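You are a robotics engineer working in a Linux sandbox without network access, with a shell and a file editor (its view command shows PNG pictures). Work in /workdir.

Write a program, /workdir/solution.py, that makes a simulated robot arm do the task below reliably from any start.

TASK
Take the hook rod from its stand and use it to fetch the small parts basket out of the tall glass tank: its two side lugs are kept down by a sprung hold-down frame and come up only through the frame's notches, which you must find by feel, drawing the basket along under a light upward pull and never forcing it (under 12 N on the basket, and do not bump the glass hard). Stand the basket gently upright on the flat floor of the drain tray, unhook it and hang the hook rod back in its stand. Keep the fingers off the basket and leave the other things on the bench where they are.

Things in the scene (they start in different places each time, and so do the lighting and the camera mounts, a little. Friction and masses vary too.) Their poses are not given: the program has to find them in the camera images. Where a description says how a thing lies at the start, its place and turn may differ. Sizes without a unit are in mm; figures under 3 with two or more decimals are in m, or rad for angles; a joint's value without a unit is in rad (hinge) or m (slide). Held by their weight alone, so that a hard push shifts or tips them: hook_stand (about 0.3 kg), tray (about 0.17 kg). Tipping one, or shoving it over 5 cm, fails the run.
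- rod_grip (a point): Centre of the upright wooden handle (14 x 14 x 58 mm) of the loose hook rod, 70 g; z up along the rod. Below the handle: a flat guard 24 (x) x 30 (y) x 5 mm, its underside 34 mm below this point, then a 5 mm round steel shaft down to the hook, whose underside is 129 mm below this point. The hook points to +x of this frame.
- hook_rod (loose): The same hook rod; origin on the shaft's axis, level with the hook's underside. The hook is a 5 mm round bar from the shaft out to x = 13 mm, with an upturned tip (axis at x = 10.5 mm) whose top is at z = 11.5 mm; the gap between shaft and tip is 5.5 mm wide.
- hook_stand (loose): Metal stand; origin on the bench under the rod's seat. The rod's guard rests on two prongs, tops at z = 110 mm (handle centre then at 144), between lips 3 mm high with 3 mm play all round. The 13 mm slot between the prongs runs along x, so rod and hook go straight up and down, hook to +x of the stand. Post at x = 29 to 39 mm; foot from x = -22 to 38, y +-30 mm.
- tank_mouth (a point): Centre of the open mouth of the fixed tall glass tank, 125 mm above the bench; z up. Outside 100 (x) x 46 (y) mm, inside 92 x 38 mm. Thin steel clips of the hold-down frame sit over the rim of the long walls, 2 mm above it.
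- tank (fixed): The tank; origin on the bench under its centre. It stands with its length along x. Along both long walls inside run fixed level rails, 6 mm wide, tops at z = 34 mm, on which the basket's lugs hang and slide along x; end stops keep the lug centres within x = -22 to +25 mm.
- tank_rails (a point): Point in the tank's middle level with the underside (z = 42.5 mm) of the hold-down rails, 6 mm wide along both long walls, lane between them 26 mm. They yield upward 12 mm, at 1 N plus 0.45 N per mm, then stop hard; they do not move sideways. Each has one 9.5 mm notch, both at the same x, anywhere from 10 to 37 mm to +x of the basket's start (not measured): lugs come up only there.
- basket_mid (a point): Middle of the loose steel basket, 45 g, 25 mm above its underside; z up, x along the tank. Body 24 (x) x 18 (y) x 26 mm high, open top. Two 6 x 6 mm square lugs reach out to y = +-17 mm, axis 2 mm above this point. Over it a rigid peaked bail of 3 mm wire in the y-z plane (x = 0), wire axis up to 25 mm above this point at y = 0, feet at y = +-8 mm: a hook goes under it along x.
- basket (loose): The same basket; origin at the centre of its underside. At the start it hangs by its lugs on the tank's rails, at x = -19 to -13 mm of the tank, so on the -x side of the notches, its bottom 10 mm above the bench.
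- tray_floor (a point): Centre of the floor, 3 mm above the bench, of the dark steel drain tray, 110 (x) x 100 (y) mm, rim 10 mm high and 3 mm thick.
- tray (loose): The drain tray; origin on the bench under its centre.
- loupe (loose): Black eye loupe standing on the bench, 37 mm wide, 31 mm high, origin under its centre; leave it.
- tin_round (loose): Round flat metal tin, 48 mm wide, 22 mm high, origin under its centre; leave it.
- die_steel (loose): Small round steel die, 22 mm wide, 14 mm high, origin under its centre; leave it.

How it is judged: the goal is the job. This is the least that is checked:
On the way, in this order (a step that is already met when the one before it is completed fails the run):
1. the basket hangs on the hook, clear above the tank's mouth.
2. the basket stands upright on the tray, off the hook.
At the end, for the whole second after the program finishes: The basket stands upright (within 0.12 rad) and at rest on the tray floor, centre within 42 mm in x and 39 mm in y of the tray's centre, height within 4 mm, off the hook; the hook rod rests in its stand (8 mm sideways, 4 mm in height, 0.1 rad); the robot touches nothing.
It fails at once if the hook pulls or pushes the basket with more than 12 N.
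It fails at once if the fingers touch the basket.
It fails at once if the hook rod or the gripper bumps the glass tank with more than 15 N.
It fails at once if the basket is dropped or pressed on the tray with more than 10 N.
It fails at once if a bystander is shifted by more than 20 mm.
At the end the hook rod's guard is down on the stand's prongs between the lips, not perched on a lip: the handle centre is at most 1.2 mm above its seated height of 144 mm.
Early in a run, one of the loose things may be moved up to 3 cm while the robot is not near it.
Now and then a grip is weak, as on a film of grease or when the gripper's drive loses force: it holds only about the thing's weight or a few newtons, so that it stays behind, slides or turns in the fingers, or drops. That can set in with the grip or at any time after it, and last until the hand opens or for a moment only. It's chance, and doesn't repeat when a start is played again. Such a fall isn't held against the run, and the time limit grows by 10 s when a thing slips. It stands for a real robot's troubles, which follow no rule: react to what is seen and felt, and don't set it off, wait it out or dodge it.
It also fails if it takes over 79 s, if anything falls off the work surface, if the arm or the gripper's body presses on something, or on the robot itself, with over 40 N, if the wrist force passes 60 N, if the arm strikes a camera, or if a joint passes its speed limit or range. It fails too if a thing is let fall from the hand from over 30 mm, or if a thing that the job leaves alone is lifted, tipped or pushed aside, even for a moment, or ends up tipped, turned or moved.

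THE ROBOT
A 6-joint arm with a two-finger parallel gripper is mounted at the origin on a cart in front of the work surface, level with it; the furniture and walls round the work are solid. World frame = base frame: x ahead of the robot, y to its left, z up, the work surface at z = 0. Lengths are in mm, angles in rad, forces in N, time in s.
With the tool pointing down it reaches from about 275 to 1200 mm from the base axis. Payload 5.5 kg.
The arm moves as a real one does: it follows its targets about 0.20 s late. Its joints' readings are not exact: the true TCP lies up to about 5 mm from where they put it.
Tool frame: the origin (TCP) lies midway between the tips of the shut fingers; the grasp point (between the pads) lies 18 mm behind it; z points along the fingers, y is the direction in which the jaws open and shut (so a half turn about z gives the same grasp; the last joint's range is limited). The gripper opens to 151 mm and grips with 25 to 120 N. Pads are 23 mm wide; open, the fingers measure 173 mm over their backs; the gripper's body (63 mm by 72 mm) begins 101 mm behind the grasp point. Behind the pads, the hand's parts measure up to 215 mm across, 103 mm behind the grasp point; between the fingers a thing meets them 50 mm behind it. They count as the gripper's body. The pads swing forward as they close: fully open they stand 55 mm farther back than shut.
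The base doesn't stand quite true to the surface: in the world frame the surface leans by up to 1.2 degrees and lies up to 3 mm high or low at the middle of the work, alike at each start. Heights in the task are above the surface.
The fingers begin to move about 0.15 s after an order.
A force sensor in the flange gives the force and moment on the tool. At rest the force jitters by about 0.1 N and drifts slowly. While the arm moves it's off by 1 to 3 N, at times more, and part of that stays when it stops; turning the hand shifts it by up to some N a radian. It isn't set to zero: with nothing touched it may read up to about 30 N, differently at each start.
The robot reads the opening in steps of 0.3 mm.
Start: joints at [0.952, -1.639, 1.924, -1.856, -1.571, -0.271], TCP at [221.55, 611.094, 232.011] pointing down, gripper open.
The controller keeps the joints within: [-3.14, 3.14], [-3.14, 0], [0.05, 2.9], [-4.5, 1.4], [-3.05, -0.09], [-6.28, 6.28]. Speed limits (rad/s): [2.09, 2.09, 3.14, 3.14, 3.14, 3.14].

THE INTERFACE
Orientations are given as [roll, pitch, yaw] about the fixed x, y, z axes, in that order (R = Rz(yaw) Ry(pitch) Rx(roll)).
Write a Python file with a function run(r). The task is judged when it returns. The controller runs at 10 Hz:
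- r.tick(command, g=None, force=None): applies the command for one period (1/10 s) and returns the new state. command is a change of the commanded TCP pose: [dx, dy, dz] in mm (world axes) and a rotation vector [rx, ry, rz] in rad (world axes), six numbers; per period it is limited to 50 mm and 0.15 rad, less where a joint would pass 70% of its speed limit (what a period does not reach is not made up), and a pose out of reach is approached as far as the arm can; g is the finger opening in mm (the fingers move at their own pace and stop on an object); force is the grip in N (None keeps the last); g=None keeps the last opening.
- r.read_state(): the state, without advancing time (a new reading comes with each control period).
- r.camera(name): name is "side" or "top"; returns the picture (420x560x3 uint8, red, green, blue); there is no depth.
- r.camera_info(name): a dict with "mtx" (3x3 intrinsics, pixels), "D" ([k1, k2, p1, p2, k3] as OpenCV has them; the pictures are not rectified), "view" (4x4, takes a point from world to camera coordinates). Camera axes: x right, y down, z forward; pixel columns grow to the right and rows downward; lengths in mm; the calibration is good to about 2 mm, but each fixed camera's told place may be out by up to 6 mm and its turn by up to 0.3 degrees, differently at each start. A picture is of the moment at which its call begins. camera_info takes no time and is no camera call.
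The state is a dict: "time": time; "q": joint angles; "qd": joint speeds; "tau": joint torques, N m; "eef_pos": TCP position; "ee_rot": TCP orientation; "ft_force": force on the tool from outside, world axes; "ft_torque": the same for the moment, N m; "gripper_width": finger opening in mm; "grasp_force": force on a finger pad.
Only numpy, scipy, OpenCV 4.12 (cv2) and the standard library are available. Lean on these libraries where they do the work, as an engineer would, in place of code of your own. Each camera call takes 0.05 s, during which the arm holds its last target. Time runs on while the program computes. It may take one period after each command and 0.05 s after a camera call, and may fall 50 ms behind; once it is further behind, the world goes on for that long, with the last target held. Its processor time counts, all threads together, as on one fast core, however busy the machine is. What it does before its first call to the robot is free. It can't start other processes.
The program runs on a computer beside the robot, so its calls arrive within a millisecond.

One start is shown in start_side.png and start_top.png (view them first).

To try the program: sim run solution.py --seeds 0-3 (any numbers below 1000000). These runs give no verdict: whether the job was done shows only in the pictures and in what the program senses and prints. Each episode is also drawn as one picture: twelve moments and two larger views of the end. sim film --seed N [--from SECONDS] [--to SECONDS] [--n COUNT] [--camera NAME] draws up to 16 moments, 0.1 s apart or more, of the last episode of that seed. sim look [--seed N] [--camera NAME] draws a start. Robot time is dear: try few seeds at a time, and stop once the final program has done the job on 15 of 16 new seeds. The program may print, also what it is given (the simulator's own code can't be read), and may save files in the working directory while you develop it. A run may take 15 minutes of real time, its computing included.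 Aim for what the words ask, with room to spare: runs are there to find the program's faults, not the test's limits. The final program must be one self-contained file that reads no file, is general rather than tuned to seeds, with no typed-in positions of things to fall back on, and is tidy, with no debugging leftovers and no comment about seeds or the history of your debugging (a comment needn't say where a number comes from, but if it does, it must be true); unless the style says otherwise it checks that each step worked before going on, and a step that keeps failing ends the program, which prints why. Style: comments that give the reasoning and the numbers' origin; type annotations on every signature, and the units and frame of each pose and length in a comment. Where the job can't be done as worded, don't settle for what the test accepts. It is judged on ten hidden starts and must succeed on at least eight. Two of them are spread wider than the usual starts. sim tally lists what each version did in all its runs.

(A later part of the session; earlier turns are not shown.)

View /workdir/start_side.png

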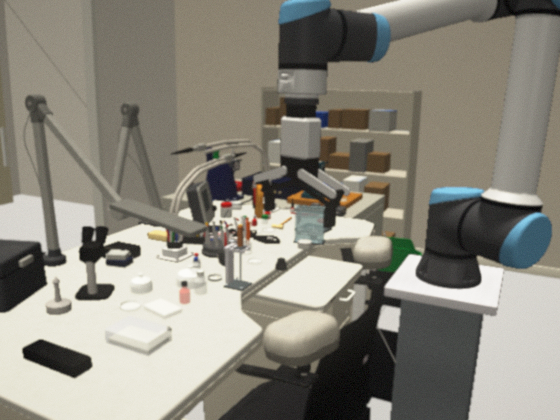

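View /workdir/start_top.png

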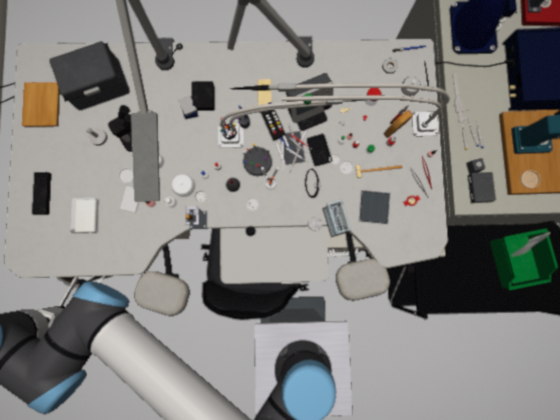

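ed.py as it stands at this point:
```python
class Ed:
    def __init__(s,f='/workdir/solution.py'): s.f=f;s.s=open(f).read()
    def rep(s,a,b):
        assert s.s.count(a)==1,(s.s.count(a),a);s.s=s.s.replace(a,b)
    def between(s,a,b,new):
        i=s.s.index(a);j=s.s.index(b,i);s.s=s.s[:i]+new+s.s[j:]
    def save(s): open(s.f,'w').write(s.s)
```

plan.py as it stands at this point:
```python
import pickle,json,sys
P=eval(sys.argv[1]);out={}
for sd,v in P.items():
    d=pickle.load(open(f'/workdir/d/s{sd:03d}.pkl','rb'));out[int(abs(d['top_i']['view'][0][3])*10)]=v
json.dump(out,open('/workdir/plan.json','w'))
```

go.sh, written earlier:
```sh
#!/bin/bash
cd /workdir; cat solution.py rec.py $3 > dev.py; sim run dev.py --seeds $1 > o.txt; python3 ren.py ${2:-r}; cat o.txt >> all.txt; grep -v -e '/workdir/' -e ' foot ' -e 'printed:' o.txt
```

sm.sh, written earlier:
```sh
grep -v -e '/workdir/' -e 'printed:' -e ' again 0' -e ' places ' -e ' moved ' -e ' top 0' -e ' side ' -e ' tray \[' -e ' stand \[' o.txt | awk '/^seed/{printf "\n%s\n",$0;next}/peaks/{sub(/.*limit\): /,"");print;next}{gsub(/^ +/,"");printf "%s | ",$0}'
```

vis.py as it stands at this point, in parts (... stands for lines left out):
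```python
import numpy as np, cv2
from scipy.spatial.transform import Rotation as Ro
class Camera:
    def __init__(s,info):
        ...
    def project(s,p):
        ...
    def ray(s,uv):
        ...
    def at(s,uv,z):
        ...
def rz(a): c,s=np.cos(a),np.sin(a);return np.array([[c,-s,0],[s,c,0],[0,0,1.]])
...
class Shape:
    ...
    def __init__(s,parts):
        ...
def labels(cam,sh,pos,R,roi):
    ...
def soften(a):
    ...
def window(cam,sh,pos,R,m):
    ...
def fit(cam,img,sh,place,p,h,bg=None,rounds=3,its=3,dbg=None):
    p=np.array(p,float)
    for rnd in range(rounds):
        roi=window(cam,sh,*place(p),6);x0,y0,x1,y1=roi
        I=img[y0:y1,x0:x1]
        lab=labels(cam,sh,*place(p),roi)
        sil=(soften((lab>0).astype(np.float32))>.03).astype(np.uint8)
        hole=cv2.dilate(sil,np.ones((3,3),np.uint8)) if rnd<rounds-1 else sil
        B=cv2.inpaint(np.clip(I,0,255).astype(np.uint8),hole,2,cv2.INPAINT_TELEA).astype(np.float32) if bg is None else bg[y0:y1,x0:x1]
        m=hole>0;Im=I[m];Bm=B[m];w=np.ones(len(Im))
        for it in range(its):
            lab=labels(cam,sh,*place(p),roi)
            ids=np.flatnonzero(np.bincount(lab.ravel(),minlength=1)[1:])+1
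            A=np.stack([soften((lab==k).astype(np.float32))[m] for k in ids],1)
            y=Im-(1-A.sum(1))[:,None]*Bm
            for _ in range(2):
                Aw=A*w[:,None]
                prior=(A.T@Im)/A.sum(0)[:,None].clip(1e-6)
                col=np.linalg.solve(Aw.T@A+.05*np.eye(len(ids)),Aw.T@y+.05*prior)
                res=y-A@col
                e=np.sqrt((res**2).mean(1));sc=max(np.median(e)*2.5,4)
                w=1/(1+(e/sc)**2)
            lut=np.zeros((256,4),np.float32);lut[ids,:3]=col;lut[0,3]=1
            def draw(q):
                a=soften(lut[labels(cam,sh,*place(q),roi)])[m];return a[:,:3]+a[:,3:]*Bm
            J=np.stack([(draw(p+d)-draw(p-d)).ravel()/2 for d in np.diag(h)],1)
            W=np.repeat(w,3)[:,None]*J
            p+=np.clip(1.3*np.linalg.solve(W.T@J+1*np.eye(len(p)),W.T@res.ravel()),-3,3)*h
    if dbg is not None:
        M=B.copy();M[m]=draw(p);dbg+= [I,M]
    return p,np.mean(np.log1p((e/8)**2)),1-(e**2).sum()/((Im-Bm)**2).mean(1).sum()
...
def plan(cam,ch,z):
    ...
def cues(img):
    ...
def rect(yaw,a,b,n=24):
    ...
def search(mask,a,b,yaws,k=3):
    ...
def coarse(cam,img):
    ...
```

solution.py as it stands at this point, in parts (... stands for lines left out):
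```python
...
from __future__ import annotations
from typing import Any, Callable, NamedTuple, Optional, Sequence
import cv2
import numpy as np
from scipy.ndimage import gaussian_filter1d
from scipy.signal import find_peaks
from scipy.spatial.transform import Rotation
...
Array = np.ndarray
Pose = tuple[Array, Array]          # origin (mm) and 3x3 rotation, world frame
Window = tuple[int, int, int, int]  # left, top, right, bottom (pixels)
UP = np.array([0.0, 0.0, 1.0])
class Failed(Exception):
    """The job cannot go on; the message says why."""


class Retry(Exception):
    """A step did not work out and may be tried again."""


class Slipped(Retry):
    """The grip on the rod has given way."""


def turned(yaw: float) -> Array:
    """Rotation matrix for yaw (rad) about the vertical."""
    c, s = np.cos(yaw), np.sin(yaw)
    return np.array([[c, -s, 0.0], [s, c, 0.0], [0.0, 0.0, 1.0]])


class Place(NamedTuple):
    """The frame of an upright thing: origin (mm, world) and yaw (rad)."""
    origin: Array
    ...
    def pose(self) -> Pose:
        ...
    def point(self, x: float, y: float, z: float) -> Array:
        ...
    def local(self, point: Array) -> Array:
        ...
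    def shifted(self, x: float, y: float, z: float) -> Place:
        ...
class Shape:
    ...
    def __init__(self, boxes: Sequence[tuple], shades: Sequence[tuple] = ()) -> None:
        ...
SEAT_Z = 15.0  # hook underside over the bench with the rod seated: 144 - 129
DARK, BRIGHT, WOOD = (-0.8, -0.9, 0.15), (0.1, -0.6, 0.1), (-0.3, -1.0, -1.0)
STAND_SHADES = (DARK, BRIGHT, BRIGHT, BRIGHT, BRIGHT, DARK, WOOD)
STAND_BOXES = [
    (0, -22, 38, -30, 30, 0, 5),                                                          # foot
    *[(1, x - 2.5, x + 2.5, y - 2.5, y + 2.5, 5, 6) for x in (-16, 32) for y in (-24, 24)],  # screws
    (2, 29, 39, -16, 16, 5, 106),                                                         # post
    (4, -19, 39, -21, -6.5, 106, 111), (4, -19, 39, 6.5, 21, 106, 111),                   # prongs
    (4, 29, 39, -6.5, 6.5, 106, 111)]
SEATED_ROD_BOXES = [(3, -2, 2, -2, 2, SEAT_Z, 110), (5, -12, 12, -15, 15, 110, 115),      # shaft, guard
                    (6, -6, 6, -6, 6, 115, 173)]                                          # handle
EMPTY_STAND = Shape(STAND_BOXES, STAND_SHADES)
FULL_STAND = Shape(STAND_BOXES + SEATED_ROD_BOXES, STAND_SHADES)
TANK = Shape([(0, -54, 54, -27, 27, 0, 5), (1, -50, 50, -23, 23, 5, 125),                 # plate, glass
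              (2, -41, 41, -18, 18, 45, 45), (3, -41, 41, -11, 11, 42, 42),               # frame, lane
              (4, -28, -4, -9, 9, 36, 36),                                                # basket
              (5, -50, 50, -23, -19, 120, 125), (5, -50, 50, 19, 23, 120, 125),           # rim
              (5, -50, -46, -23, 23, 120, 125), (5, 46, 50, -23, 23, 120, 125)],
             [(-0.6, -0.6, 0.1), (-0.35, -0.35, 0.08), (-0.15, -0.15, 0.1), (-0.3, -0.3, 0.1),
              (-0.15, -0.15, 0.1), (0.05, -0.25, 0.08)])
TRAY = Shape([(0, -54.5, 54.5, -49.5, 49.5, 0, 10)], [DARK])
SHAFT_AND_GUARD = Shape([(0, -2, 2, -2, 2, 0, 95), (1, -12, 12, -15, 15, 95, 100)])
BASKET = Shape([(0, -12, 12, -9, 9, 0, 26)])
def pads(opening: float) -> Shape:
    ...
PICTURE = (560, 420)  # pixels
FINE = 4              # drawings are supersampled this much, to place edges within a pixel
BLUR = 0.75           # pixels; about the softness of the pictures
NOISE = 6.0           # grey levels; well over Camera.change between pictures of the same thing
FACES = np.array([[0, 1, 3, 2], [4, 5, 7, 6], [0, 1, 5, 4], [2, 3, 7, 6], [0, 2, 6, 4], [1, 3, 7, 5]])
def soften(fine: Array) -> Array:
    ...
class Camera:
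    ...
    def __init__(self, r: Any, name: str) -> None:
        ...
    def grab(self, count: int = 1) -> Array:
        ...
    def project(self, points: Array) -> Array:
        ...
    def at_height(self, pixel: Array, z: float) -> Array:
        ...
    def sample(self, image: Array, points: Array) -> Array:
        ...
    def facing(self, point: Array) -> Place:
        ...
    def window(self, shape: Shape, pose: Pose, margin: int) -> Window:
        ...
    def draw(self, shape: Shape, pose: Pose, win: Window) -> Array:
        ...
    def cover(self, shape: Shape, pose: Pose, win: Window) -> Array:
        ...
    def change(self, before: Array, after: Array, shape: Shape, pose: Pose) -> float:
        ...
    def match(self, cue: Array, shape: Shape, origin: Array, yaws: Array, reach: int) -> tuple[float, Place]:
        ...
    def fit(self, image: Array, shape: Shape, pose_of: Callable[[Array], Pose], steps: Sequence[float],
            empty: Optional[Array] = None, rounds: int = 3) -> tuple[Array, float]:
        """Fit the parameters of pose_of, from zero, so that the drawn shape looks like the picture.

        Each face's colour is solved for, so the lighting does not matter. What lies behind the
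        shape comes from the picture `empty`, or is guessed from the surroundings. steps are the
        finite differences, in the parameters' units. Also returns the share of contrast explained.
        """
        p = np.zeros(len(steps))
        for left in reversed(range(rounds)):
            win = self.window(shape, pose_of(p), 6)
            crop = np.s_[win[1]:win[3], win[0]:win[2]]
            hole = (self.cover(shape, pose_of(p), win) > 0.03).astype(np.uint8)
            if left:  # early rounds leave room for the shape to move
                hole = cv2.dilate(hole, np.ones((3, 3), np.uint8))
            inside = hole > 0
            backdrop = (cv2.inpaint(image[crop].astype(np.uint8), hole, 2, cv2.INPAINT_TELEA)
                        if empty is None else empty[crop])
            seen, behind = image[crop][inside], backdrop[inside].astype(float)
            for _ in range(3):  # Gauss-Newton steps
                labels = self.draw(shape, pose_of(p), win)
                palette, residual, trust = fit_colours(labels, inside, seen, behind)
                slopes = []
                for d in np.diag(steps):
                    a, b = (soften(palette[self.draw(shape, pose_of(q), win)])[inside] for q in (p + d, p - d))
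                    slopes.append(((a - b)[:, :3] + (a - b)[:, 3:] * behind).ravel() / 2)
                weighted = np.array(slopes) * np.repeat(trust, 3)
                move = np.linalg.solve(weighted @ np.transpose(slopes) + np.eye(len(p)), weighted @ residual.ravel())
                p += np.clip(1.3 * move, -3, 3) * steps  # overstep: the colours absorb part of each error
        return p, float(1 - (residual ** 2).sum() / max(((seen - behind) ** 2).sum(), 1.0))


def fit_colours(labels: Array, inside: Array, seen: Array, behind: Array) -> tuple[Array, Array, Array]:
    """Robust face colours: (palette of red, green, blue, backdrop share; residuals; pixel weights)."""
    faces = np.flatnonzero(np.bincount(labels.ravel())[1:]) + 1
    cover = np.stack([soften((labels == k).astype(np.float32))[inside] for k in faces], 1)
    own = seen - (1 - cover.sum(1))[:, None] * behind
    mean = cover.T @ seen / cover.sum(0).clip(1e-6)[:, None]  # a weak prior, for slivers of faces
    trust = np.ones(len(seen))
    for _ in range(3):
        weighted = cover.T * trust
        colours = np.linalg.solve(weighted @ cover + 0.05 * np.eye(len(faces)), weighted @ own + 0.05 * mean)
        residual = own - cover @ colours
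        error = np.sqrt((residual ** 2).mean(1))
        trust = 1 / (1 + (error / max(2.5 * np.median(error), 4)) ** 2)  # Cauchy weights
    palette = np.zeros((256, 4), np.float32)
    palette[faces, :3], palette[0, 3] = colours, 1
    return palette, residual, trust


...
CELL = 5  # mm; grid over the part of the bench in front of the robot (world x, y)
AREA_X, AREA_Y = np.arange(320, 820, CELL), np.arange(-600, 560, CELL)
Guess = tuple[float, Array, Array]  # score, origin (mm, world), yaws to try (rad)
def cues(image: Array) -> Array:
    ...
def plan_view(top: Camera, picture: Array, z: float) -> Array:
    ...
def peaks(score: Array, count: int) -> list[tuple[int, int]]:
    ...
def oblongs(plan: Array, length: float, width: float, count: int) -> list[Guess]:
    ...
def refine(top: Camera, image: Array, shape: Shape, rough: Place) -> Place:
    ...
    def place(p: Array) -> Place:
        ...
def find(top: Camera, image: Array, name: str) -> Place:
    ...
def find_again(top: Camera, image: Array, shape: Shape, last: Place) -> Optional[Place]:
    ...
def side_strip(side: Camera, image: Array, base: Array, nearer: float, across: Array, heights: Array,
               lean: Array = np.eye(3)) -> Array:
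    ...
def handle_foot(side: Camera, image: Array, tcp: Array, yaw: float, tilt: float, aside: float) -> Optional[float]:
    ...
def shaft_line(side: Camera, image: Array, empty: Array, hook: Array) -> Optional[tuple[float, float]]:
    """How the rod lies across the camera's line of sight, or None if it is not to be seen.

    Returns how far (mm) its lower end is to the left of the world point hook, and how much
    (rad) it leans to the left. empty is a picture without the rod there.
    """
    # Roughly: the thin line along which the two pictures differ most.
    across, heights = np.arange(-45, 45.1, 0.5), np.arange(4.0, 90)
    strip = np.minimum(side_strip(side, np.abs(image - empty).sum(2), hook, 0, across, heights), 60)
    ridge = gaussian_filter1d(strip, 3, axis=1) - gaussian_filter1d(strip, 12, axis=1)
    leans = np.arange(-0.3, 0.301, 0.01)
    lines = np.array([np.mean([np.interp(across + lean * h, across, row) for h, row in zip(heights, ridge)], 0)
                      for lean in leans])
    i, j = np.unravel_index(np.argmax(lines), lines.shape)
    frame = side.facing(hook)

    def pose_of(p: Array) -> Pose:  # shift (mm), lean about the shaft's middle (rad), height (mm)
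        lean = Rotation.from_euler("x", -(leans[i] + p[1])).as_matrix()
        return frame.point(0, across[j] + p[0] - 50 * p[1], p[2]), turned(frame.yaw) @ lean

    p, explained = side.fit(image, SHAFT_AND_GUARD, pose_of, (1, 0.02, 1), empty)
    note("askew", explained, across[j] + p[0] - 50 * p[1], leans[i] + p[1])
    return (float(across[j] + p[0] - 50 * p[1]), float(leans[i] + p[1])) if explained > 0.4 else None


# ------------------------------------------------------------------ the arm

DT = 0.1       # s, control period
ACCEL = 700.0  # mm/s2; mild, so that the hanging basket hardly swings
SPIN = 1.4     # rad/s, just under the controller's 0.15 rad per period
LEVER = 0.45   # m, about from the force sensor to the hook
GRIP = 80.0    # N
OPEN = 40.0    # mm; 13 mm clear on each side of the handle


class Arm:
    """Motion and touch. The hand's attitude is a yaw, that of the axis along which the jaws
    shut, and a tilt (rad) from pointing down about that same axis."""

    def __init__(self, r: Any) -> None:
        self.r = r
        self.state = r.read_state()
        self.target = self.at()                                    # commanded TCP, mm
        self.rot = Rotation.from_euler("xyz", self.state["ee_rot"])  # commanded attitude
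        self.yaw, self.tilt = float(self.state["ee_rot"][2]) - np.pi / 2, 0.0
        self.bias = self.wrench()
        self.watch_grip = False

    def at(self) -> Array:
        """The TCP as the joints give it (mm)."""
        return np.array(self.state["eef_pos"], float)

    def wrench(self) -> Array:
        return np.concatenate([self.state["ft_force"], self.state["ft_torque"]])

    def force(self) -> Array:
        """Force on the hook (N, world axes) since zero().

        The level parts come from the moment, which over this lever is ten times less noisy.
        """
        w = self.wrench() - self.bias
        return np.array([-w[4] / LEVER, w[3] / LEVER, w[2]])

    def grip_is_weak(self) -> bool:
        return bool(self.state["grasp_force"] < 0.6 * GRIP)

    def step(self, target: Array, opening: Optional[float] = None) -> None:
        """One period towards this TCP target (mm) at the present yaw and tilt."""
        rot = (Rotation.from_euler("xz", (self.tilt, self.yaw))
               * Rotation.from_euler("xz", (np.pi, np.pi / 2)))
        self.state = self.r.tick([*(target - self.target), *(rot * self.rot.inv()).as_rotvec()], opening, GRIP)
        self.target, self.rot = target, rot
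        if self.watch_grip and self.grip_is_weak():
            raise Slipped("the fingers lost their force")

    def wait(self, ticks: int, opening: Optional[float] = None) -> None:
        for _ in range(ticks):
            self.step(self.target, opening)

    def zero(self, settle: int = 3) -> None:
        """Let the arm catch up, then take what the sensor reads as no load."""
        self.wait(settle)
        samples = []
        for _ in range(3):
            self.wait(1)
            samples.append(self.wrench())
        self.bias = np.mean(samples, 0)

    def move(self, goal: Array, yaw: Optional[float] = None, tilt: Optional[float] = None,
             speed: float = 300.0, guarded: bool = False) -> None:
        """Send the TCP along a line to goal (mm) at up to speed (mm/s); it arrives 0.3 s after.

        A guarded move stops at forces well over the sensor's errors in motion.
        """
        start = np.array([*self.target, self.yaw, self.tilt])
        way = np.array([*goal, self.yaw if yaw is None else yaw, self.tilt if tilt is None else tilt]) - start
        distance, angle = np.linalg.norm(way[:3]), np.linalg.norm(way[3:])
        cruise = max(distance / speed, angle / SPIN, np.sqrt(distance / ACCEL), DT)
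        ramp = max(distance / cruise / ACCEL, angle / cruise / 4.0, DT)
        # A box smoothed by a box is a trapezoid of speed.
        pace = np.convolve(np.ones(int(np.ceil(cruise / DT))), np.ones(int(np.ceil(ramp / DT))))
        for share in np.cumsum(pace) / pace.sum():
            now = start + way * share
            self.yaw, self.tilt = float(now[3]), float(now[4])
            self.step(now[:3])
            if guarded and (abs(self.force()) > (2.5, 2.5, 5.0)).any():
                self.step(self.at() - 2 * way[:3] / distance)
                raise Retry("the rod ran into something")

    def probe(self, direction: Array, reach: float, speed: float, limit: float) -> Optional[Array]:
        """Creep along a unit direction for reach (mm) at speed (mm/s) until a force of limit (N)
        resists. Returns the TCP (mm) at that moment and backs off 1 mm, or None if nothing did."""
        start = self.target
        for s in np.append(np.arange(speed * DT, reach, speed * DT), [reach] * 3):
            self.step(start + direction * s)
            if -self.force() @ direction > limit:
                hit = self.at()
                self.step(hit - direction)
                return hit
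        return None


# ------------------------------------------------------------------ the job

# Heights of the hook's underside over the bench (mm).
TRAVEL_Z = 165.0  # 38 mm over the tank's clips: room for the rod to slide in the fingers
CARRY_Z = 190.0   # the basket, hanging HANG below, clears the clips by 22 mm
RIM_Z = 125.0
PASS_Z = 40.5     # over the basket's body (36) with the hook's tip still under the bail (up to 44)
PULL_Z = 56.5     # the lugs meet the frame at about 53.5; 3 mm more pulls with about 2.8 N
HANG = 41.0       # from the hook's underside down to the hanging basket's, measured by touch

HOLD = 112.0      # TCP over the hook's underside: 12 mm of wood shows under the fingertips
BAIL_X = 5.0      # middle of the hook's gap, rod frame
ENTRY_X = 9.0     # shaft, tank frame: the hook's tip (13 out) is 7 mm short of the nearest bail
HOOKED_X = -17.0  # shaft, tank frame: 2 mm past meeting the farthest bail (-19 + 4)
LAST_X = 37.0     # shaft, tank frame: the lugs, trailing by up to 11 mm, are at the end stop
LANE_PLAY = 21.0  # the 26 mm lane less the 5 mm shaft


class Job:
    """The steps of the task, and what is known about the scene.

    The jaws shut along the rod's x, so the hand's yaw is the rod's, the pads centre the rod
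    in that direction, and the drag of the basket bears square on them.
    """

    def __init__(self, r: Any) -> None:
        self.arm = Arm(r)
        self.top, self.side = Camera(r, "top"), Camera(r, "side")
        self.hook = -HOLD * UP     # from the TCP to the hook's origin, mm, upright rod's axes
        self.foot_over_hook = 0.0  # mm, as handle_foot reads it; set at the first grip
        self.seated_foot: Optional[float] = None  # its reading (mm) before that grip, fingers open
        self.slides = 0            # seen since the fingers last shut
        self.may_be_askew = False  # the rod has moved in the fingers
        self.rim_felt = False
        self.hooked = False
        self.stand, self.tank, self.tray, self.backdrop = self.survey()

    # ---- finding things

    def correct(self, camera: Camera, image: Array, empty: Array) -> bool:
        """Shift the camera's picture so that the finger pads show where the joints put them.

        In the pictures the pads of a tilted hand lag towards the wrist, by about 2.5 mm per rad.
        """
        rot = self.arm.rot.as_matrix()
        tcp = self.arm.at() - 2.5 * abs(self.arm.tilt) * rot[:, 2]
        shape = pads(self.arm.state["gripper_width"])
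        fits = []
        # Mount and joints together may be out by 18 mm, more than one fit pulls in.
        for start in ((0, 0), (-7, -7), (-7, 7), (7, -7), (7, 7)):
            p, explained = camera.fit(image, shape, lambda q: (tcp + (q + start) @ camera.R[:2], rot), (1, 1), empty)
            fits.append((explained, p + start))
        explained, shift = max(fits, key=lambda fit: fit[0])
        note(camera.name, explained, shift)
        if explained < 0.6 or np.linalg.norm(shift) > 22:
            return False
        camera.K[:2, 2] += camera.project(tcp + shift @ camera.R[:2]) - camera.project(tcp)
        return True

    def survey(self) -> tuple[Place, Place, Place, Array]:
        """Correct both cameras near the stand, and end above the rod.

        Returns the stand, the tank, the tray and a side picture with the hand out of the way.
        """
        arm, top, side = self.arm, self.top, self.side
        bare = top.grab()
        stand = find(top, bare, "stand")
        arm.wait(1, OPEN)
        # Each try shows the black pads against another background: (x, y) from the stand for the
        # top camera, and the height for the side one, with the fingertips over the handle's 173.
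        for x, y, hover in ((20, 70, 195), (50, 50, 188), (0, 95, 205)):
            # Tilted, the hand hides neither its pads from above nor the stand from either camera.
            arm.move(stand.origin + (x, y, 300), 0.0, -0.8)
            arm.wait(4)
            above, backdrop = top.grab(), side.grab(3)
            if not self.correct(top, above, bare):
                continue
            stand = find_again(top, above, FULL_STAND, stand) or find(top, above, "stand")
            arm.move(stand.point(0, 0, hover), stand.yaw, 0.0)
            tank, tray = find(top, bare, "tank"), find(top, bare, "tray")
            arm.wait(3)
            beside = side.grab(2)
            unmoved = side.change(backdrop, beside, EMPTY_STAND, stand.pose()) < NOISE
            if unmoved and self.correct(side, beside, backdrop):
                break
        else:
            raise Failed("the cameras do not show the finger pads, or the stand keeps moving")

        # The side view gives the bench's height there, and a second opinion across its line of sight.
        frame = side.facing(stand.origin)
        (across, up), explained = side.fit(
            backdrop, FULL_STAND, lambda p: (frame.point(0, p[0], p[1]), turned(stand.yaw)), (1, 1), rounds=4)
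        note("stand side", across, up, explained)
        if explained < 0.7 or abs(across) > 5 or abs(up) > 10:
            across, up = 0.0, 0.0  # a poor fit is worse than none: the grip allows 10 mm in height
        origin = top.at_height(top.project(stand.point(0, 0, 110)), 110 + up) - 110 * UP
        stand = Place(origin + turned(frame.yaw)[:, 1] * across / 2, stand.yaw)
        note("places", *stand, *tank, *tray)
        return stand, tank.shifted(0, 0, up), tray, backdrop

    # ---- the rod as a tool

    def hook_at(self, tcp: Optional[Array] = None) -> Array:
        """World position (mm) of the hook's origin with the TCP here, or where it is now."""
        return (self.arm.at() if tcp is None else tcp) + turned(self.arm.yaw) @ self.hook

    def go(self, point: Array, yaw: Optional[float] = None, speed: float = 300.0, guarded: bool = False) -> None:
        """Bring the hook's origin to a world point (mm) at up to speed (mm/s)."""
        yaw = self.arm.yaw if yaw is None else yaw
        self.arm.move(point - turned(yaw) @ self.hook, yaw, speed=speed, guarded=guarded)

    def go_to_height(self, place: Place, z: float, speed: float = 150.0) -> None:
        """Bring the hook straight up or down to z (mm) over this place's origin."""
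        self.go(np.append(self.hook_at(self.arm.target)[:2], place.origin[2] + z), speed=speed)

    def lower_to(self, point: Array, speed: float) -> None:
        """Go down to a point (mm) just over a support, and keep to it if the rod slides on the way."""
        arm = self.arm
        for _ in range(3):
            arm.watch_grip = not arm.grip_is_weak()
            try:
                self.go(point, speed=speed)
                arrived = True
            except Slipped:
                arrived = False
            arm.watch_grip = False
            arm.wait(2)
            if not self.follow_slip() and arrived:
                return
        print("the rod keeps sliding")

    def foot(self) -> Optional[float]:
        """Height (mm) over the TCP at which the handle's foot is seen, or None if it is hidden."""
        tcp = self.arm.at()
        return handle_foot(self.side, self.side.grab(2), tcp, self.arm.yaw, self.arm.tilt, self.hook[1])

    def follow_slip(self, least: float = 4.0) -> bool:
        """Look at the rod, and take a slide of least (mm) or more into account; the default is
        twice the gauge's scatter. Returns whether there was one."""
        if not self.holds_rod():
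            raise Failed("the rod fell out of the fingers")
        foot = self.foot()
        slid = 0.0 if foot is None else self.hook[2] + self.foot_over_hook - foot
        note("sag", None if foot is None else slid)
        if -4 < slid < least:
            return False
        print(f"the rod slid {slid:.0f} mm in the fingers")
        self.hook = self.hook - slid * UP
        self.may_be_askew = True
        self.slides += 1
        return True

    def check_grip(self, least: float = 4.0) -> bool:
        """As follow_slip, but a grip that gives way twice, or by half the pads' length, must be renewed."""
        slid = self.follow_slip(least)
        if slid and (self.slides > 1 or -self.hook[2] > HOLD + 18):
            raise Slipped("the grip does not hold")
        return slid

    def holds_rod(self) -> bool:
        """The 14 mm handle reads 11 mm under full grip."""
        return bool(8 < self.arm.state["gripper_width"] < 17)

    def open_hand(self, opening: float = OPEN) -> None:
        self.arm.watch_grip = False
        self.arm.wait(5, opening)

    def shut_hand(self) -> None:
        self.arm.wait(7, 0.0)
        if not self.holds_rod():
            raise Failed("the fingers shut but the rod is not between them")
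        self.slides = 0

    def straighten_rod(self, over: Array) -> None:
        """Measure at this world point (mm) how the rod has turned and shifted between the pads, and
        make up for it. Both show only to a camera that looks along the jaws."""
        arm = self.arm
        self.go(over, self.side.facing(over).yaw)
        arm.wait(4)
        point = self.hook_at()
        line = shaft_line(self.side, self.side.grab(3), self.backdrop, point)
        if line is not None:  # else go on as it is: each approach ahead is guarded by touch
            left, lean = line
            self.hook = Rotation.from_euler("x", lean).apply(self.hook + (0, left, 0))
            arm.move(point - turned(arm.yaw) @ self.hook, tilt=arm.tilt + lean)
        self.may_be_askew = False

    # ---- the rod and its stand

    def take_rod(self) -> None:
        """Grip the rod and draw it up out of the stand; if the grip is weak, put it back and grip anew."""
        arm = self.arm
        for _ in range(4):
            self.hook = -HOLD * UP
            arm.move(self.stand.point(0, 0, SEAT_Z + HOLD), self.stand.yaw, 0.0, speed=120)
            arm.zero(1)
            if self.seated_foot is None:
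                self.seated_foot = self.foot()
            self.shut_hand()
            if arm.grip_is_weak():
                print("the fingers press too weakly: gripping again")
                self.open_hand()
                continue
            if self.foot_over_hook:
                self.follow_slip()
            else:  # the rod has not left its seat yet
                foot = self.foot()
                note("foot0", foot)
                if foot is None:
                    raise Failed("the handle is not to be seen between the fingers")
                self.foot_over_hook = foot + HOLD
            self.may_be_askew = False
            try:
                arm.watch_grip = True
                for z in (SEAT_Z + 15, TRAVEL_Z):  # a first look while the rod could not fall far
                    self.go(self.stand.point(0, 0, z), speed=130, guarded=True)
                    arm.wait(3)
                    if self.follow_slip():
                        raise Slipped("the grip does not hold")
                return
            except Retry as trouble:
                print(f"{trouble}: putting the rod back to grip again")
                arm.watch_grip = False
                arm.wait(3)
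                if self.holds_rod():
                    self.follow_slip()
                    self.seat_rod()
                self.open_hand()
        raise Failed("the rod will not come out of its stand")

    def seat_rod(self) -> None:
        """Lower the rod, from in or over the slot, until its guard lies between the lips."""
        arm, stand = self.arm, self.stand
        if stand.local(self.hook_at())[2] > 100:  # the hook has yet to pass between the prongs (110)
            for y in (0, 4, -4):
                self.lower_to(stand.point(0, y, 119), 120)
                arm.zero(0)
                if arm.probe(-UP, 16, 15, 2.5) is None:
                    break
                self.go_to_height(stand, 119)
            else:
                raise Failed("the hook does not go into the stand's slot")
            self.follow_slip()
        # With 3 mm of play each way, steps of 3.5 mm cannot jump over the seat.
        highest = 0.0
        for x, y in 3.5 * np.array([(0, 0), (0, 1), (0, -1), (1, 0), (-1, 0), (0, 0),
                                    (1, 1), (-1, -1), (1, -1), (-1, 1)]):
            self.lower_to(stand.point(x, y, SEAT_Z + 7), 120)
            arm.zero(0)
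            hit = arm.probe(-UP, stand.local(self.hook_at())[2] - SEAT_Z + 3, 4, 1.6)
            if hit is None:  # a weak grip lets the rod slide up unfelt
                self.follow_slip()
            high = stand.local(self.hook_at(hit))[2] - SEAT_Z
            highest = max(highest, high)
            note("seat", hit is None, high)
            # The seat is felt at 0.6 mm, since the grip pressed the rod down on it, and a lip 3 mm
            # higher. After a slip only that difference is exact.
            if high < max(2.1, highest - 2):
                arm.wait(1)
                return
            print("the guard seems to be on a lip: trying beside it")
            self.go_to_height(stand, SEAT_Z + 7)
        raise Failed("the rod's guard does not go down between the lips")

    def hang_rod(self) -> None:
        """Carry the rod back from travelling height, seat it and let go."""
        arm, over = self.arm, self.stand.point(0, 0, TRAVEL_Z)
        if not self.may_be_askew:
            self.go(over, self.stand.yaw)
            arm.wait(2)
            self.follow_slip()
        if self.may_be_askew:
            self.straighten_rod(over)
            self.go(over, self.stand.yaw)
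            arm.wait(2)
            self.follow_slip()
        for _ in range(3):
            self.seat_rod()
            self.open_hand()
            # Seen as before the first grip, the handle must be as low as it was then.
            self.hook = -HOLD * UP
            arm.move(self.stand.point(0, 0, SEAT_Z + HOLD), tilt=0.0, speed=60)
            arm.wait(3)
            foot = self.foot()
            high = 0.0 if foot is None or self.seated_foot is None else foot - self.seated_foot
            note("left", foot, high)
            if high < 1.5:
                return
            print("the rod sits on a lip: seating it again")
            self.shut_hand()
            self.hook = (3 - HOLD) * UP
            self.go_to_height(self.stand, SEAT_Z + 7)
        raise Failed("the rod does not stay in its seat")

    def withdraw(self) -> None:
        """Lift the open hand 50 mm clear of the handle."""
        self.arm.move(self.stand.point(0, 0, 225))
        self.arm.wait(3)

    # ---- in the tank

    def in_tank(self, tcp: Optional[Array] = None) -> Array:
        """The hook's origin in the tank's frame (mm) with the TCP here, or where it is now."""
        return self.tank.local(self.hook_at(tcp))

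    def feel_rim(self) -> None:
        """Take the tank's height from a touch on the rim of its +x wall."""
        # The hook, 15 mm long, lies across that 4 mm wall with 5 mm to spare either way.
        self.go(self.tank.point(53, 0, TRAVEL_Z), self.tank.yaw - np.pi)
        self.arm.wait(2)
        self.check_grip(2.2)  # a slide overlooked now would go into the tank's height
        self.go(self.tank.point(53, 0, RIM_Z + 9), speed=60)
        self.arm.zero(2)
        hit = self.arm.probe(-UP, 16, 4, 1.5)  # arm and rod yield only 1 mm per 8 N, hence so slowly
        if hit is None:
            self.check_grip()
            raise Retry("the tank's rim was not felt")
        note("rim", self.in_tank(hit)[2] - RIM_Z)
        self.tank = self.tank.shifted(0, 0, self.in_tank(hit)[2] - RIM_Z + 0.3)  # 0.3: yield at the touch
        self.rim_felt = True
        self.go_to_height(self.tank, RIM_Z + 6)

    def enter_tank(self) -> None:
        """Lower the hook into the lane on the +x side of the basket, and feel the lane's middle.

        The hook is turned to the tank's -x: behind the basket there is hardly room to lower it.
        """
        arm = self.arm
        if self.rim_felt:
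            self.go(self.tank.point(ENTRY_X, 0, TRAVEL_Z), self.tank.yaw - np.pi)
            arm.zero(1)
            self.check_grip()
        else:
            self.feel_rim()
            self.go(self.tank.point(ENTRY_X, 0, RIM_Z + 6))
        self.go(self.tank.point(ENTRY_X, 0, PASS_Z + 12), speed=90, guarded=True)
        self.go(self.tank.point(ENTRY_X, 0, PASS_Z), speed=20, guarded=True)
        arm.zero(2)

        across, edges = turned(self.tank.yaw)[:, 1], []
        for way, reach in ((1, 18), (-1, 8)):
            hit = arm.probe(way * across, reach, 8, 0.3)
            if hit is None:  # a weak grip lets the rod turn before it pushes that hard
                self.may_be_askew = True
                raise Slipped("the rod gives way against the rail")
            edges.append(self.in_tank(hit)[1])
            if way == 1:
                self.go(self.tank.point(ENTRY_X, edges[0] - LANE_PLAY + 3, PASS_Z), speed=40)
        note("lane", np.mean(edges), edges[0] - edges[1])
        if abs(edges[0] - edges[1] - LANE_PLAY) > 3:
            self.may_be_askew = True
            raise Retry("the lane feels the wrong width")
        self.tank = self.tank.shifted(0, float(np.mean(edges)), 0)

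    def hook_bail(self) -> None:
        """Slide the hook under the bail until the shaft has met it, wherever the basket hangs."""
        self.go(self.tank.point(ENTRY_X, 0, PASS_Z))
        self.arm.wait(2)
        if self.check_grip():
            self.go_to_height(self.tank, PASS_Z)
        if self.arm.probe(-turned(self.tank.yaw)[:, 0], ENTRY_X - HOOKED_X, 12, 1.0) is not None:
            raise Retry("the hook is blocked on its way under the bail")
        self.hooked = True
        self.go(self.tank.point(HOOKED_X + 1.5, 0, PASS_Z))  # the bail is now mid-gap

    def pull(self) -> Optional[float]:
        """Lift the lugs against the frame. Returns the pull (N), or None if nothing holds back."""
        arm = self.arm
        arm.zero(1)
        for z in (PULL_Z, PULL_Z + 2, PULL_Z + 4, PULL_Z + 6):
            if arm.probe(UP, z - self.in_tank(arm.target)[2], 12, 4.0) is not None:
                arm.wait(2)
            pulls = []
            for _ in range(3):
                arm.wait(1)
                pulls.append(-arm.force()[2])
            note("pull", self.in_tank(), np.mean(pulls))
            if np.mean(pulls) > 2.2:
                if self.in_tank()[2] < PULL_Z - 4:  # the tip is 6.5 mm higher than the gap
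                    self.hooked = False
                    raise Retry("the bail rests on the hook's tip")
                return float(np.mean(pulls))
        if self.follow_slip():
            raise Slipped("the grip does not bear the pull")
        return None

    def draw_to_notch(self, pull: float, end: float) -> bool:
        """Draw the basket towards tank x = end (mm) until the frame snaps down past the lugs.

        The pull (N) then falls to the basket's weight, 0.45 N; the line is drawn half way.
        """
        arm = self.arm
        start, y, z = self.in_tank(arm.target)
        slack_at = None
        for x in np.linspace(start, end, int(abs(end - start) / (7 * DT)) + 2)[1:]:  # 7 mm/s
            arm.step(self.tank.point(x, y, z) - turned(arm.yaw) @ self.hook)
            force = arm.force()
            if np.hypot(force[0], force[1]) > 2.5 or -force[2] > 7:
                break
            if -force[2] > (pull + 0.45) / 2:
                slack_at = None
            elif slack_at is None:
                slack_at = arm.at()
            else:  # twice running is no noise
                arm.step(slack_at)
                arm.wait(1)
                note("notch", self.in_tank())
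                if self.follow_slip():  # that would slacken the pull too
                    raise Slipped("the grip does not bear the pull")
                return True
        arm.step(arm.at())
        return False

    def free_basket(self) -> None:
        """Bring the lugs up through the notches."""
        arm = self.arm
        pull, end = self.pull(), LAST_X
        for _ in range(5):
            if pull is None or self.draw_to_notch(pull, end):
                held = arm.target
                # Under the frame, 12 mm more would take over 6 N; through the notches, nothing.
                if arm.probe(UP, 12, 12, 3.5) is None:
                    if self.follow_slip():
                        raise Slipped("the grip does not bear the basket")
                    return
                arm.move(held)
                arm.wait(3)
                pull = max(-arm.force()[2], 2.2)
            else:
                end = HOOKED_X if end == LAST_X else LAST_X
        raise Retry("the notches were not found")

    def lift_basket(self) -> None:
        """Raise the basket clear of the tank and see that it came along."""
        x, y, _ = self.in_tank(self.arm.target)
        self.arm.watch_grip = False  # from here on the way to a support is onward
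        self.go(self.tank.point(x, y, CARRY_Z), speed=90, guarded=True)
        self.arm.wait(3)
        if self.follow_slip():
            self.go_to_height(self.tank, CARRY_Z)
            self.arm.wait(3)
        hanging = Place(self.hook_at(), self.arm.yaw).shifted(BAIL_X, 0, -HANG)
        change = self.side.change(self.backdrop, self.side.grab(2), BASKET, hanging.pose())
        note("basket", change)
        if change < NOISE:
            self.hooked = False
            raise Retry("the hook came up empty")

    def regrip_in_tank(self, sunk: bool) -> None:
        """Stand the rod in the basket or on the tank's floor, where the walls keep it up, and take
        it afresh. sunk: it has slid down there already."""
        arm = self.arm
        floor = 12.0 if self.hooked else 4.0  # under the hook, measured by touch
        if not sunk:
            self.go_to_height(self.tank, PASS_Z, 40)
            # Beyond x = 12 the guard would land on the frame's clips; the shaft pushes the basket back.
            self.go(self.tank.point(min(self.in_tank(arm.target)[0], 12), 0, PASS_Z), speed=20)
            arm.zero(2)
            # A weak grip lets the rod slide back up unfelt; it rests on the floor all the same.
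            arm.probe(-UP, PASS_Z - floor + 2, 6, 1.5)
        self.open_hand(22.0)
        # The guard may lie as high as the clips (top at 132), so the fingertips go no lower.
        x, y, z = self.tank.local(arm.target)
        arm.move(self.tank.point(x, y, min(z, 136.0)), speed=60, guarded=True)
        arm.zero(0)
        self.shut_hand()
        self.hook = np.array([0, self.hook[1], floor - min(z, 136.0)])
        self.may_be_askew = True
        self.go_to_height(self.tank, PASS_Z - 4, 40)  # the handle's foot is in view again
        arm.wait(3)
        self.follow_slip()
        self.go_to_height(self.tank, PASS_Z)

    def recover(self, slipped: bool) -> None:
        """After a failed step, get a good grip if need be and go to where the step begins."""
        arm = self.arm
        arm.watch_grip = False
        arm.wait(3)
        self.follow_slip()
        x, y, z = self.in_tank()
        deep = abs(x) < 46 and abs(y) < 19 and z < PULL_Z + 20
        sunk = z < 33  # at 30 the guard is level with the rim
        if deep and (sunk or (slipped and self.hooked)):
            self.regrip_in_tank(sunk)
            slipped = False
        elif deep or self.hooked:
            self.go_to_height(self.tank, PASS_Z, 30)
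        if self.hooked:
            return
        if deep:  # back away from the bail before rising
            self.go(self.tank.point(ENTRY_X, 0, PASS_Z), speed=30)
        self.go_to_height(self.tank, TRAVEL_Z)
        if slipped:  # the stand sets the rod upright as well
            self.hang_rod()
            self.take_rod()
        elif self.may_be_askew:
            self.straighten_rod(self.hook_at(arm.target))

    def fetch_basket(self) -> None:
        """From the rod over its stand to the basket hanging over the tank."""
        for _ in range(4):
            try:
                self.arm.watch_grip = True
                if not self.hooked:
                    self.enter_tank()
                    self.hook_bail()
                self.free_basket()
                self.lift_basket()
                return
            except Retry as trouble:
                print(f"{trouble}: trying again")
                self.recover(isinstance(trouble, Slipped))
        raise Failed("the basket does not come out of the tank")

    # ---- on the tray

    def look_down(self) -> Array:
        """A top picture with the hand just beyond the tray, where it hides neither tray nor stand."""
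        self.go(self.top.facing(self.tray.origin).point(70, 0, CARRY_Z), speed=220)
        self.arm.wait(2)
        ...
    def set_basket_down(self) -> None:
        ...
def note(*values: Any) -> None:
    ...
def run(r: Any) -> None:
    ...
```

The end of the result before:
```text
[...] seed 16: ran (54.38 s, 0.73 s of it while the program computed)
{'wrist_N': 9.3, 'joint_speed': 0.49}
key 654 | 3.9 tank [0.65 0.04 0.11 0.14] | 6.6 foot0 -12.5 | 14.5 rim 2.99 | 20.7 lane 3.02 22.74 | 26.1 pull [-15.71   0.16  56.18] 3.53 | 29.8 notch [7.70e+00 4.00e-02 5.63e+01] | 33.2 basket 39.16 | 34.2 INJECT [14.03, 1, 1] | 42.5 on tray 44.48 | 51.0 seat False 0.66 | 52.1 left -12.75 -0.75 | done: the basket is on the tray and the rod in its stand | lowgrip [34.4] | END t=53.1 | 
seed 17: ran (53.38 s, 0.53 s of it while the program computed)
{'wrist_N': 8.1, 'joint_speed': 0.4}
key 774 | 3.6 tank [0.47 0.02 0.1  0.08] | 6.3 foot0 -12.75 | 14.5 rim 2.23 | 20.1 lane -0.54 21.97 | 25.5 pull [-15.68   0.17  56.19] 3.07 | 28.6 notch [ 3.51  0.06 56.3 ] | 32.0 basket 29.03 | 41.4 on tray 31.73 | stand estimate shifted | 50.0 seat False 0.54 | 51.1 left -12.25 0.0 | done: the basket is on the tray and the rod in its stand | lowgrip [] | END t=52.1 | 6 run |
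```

```bash
cd /workdir; python3 - <<'E'
from ed import Ed
e=Ed()
e.rep('''class Slipped(Retry):
    """The grip on the rod has given way."""
''','''class Slipped(Retry):
    """The grip on the rod does not hold and must be renewed."""


class Weakened(Retry):
    """The force on the pads has dropped, be it for good or for a moment."""
''')
e.rep('raise Slipped("the fingers lost their force")','raise Weakened("the fingers lost their force")')
e.rep('            except Slipped:\n                arrived','            except Weakened:\n                arrived')
e.between('    def follow_slip','    def holds_rod','''    def slide(self) -> float:
        """How far (mm) the rod is seen below where it is thought to be; 0 if it is hidden."""
        if not self.holds_rod():
            raise Failed("the rod fell out of the fingers")
        foot = self.foot()
        note("sag", None if foot is None else self.hook[2] + self.foot_over_hook - foot)
        return 0.0 if foot is None else float(self.hook[2] + self.foot_over_hook - foot)

    def follow_slip(self, least: float = 4.0) -> bool:
        """Look at the rod, and take into account a slide of least (mm) down or 4 mm up, which is
        twice the gauge's scatter. Returns whether there was one."""
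        slid = self.slide()
        if -4 < slid < least:
            return False
        print(f"the rod slid {slid:.0f} mm in the fingers")
        self.hook = self.hook - slid * UP
        self.may_be_askew = True
        self.slides += 1
        return True

    def grip_is_poor(self) -> bool:
        """Whether the grip is weak, has given way twice, or has only 25 mm of the handle left."""
        return self.arm.grip_is_weak() or self.slides > 1 or 158 + self.hook[2] < 25

    def check_grip(self, least: float = 4.0) -> bool:
        """As follow_slip, for steps that need a good grip."""
        slid = self.follow_slip(least)
        if slid and self.grip_is_poor():
            raise Slipped("the grip does not hold")
        return slid

''')
e.between('        # With 3 mm of play each way','    def hang_rod','''        # The seat is felt at 0.6 mm, since the grip pressed the rod down on it, and a lip 3 mm
        # higher. With 3 mm of play each way, steps of 4 mm cannot jump over the seat.
        heights = []
        for x, y in ((0, 0), (0, 4), (0, -4), (4, 0), (-4, 0)):
            heights.append(self.touch_seat(x, y))
            if heights[-1] < max(2.1, heights[0] - 2):
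                return
            print("the guard seems to be on a lip: trying beside it")
            self.go_to_height(stand, SEAT_Z + heights[-1] + 4)
        self.touch_seat(0, 0)  # nowhere lower, so that was the seat; hang_rod looks to make sure

    def touch_seat(self, x: float, y: float) -> float:
        """Rest the guard at this place in the stand's frame (mm). Returns its height over the seat."""
        arm, stand = self.arm, self.stand
        self.lower_to(stand.point(x, y, SEAT_Z + 7), 120)
        arm.zero(0)
        hit = arm.probe(-UP, stand.local(self.hook_at())[2] - SEAT_Z + 3, 4, 1.6)
        arm.wait(2)
        # Touch is exact unless the rod has slid, as a weak grip lets it do unfelt.
        slid = self.slide()
        high = stand.local(self.hook_at(hit))[2] - SEAT_Z - (slid if abs(slid) > 1.5 else 0.0)
        note("seat", hit is None, high)
        return float(high)

''')
e.rep('''            if high < 1.5:
                return
''','''            if high < 2.3:  # a lip is 3 mm high, and the gauge scatters by up to 2
                return
''')
e.rep('''        for _ in range(3):
            self.seat_rod()''','''        for _ in range(2):
            self.seat_rod()''')
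e.between('    def enter_tank','        across, edges','''    def enter_tank(self) -> None:
        """Lower the hook into the lane, on the +x side of the basket.

        The hook is turned to the tank's -x: behind the basket there is hardly room to lower it.
        """
        if self.rim_felt:
            self.go(self.tank.point(ENTRY_X, 0, TRAVEL_Z), self.tank.yaw - np.pi)
            self.arm.zero(1)
            self.check_grip()
        else:
            self.feel_rim()
            self.go(self.tank.point(ENTRY_X, 0, RIM_Z + 6))
        self.go(self.tank.point(ENTRY_X, 0, PASS_Z + 12), speed=90, guarded=True)
        self.go(self.tank.point(ENTRY_X, 0, PASS_Z), speed=20, guarded=True)

    def feel_lane(self) -> None:
        """Take the lane's middle from a touch on each hold-down rail."""
        arm = self.arm
        arm.zero(2)
''')
e.rep('raise Retry("the lane feels the wrong width")','raise Slipped("the lane feels the wrong width, so the rod has turned")')
e.rep("floor = 12.0 if self.hooked else 4.0  # under the hook, measured by touch","floor = 10.0 if self.hooked else 4.0  # about where the hook comes to rest")
e.rep('''        arm.wait(3)
        self.follow_slip()
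        self.go_to_height(self.tank, PASS_Z)
''','''        arm.wait(3)
        self.hook = self.hook - self.slide() * UP
        self.go_to_height(self.tank, PASS_Z)
''')
e.between('    def recover','    # ---- on the tray','''    def recover(self, trouble: Retry) -> None:
        """After a failed step, get a good grip if need be and go to where the step can begin again."""
        arm = self.arm
        arm.watch_grip = False
        arm.wait(3)  # for the arm to stop
        self.follow_slip()
        regrip = isinstance(trouble, Slipped) or self.grip_is_poor()
        x, y, z = self.in_tank()
        deep = abs(x) < 46 and abs(y) < 19 and z < PULL_Z + 20
        if deep and regrip and (self.hooked or z < 27):  # at 30 the guard is level with the rim
            self.regrip_in_tank(sunk=z < 27)
            regrip = False
        elif deep or self.hooked:
            self.go_to_height(self.tank, PASS_Z, 30)
        if self.hooked:
            return
        if deep:  # back away from the bail
            self.go(self.tank.point(ENTRY_X, 0, PASS_Z), speed=30)
        if not isinstance(trouble, (Slipped, Weakened)):  # the tank's height may be what is wrong
            self.rim_felt = False
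        elif deep and not regrip:
            return
        self.go_to_height(self.tank, TRAVEL_Z)
        if regrip:  # the stand sets the rod upright as well
            self.hang_rod()
            self.take_rod()

    def fetch_basket(self) -> None:
        """From the rod over its stand to the basket hanging over the tank."""
        for _ in range(4):
            try:
                self.arm.watch_grip = True
                if not self.hooked:
                    if self.in_tank()[2] > RIM_Z:
                        self.enter_tank()
                    self.feel_lane()
                    self.hook_bail()
                self.free_basket()
                self.lift_basket()
                return
            except Retry as trouble:
                print(f"{trouble}: trying again")
                self.recover(trouble)
        raise Failed("the basket does not come out of the tank")

''')
e.save()
E
python3 plan.py "{12:('hook_bail',3.0,(13.972,0,1)),13:('feel_lane',1.5,(14.02,1,0)),14:('withdraw',9,(0,0,0,0,4.5)),16:('set_basket_down',1.,(14.2,1,1)),17:('draw_to_notch',1.5,(14.1,1,0)),18:('take_rod',1.9,(13.99,0,1))}"; ./go.sh 12-18 i inj.py >/dev/null; bash sm.sh | sed -E 's/[0-9.]+ sag -?[01]\.[0-9]+ \| //g' | cut -c1-1900
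```

```text

seed 12: ran (78.86 s, 1.06 s of it while the program computed)
{'wrist_N': 8.85, 'joint_speed': 0.38}
key 439 | 3.8 tank [0.73 0.08 0.14 0.18] | 6.5 foot0 -11.0 | 14.8 rim 1.42 | 20.4 lane -0.61 22.02 | 23.4 INJECT [13.972, 0, 1] | 25.8 pull [-1.557e+01  1.000e-02  5.639e+01] 0.6 | 26.5 pull [-1.558e+01  1.000e-02  5.838e+01] 0.47 | 27.2 pull [-1.558e+01 -1.000e-02  6.038e+01] 0.65 | 27.9 pull [-1.559e+01  2.000e-02  6.237e+01] 0.6 | 28.0 sag 8.0 | the rod slid 8 mm in the fingers | the grip does not bear the pull: trying again | 37.1 sag -2.52 | 39.5 pull [-1.568e+01  3.000e-02  5.625e+01] 1.86 | 40.2 pull [-1.573e+01  4.000e-02  5.818e+01] 3.0 | 43.7 notch [ 6.35 -0.06 58.33] | 47.1 basket 106.83 | 57.0 on tray 51.4 | 59.7 askew 0.71 0.48 -0.01 | 66.7 seat False 2.51 | the guard seems to be on a lip: trying beside it | 68.5 seat False 5.37 | the guard seems to be on a lip: trying beside it | 70.6 seat False 5.01 | the guard seems to be on a lip: trying beside it | 72.4 seat False 5.42 | the guard seems to be on a lip: trying beside it | 75.2 seat False 0.64 | 76.4 left -11.25 -0.75 | done: the basket is on the tray and the rod in its stand | lowgrip [23.6 23.7 23.8 23.9 24.  24.1 24.2 24.3 24.4 24.5 24.6 24.7 24.8 24.9 | 25.  25.1 25.2 25.3 25.4 25.5 25.6 25.7 25.8 25.9 26.  26.1 26.2 26.3 | 26.4 26.5] | END t=77.4 | 
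seed 13: ran (59.37 s, 0.57 s of it while the program computed)
{'wrist_N': 9.52, 'joint_speed': 0.45}
key 826 | 3.7 tank [0.81 0.17 0.03 0.21] | 6.5 foot0 -11.75 | 14.8 rim 1.22 | 18.4 INJECT [14.02, 1, 0] | the fingers lost their force: trying again | 19.1 sag 5.25 | the rod slid 5 mm in the fingers | 23.1 lane 0.26 21.99 | 23.8 sag -2.25 | 28.6 pull [-15.7    0.13  56.19] 3.28 | 32.0 notch [ 5.99  0.06 56.25] | 35.5 basket 40.67 | 42.4 sag -2.75 | 45.5 on tray 39.42 | 48.4 askew 0.6 -0.55 0.01 | 49.8 sag -2.0 | 56.0 seat False 0.32 | 57.1 left -10.75 -0.25 | done: the basket is on the tray and the rod in its stand | lowgrip [18.6] | END t=58.1 | 
seed 14: ran (69.1 s, 0.65 s of it while the program computed)
{'wrist_N': 8.99, 'joint_speed': 0.52}
key 809 | 3.8 tank [0.61 0.2  0.13 0.08] | 6.5 foot0 -12.25 | 15.2 rim 2.25 | 21.4 lane 4.15 22.02 | 26.8 pull [-1.575e+01  2.000e-02  5.616e+01] 3.34 | 31.4 notch [ 1.399e+01 -5.000e-02  5.626e+01] | 31.5 sag -2.25 | 34.8 basket 31.54 | 44.3 on tray 38.02 | stand estimate shifted | 53.0 seat False 3.42 | the guard seems to be on a lip: trying beside it | 55.3 seat False 3.41 | the guard seems to be on a lip: trying beside it | 57.8 seat False 3.38 | the guard seems to be on a lip: trying beside it | 60.1 seat False 3.49 | the guard seems to be on a lip: trying beside it | 62.7 seat False 3.01 | the guard seems to be on a lip: trying beside it | 65.8 seat False 0.55 | 66.8 left -11.25 0.75 | done: the basket is on the tray and the rod in its stand | lowgrip [] | END t=67.8 | 
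seed 15: ran (55.89 s, 0.84 s of it while the program computed)
{'wrist_N': 9.03, 'joint_speed': 0.39}
key 742 | 3.9 tank [0.62 0.08 0.21 0.24] | 6.8 foot0 -11.75 | 11.6 sag -2.0 | 14.7 rim 2.21 | 20.3 lane -0.57 21.98 | 25.7 pull [-15.71   0.14  56.2 ] 3.01 | 30.6 notch [1.571e+01 5.000e-02 5.634e+01] | 34.0 basket 70.64 | 44.0 on tray 45.29 | 52.6 seat False 0.61 | 53.6 left -10.5 -0.5 | done: the basket is on the tray and the rod in its stand | lowgrip [] | END t=54.6 | 
seed 16: ran (56.12 s, 0.62 s of it while the program computed)
{'wrist_N': 9.27, 'joint_speed': 0.49}
key 654 | 3.7 tank [0.65 0.04 0.11 0.14] | 6.4 foot0 -12.75 | 14.3 rim 2.99 | 20.5 lane 3.03 22.74 | 25.9 pull [-15.69   0.16  56.19] 3.63 | 29.6 notch [ 7.35  0.06 56.26] | 33.0 basket 38.4 | 34.0 INJECT [14.2, 1, 1] | 36.0 sag 12.75 | the rod slid 13 mm in the fingers | 42.8 on tray 45.86 | 45.4 askew 0.82 1.49 0.01 | 52.6 seat False 0.59 | 53.8 left -12.25 0.5 | done: the basket is on the tray and the rod in its stand | lowgrip [34.2] | END t=54.8 | 
seed 17: ran (58.64 s, 0.54 s of it while the program computed)
{'wrist_N': 8.81, 'joint_speed': 0.4}
key 774 | 3.6 tank [0.48 0.02 0.11 0.09] | 6.3 foot0 -12.75 | 14.5 rim 2.27 | 20.1 lane -0.57 21.98 | 25.5 pull [-15.69   0.17  56.18] 3.12 | 27.0 INJECT [14.1, 1, 0] | the fingers lost their force: trying again | 27.6 sag 20.25 | the rod slid 20 mm in the fingers | 30.1 pull [-3.77  0.14 56.22] 2.74 | 32.0 notch [ 7.    0.08 56.28] | 35.4 basket 28.53 | 44.7 on tray 31.25 | 47.5 askew 0.56 -0.04 0.0 | 55.0 seat False 1.12 | 56.3 left -12.0 0.25 | done: the basket is on the tray and the rod in its stand | lowgrip [27.2] | END t=57.3 | 
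seed 18: ran (62.4 s, 0.75 s of it while the program computed)
{'wrist_N': 8.68, 'joint_speed': 0.4}
key 824 | 3.7 tank [0.76 0.13 0.23 0.13] | 6.5 foot0 -13.75 | 6.5 INJECT [13.99, 0, 1] | 7.2 sag 13.25 | the rod slid 13 mm in the fingers | the grip does not hold: putting the rod back to grip again | 8.0 sag 4.25 | the rod slid 4 mm in the fingers | 8.4 sag 4.5 | the rod slid 4 mm in the fingers | 8.8 sag 4.25 | the rod slid 4 mm in the fingers | the rod keeps sliding | 10.2 seat False 0.74 | 20.3 rim 2.14 | 25.8 lane -1.4 22.01 | 31.2 pull [-15.74   0.11  56.17] 3.06 | 36.8 notch [2.046e+01 3.000e-02 5.623e+01] | 40.2 basket 79.01 | 50.2 on tray 37.15 | 59.0 seat False 0.6 | 60.0 left -12.0 1.5 | done: the basket is on the tray and the rod in its stand | lowgrip [ 6.7  6.8  6.9  7.   7.1  7.3  7.4  7.5  7.7  7.8  7.9  8.1  8.2  8.3 | 8.5  8.6  8.7  8.9  9.   9.1  9.2  9.3  9.4  9.5  9.6  9.7  9.8  9.9 | 10.  10.1] | END t=61.0 | 7 run |
```

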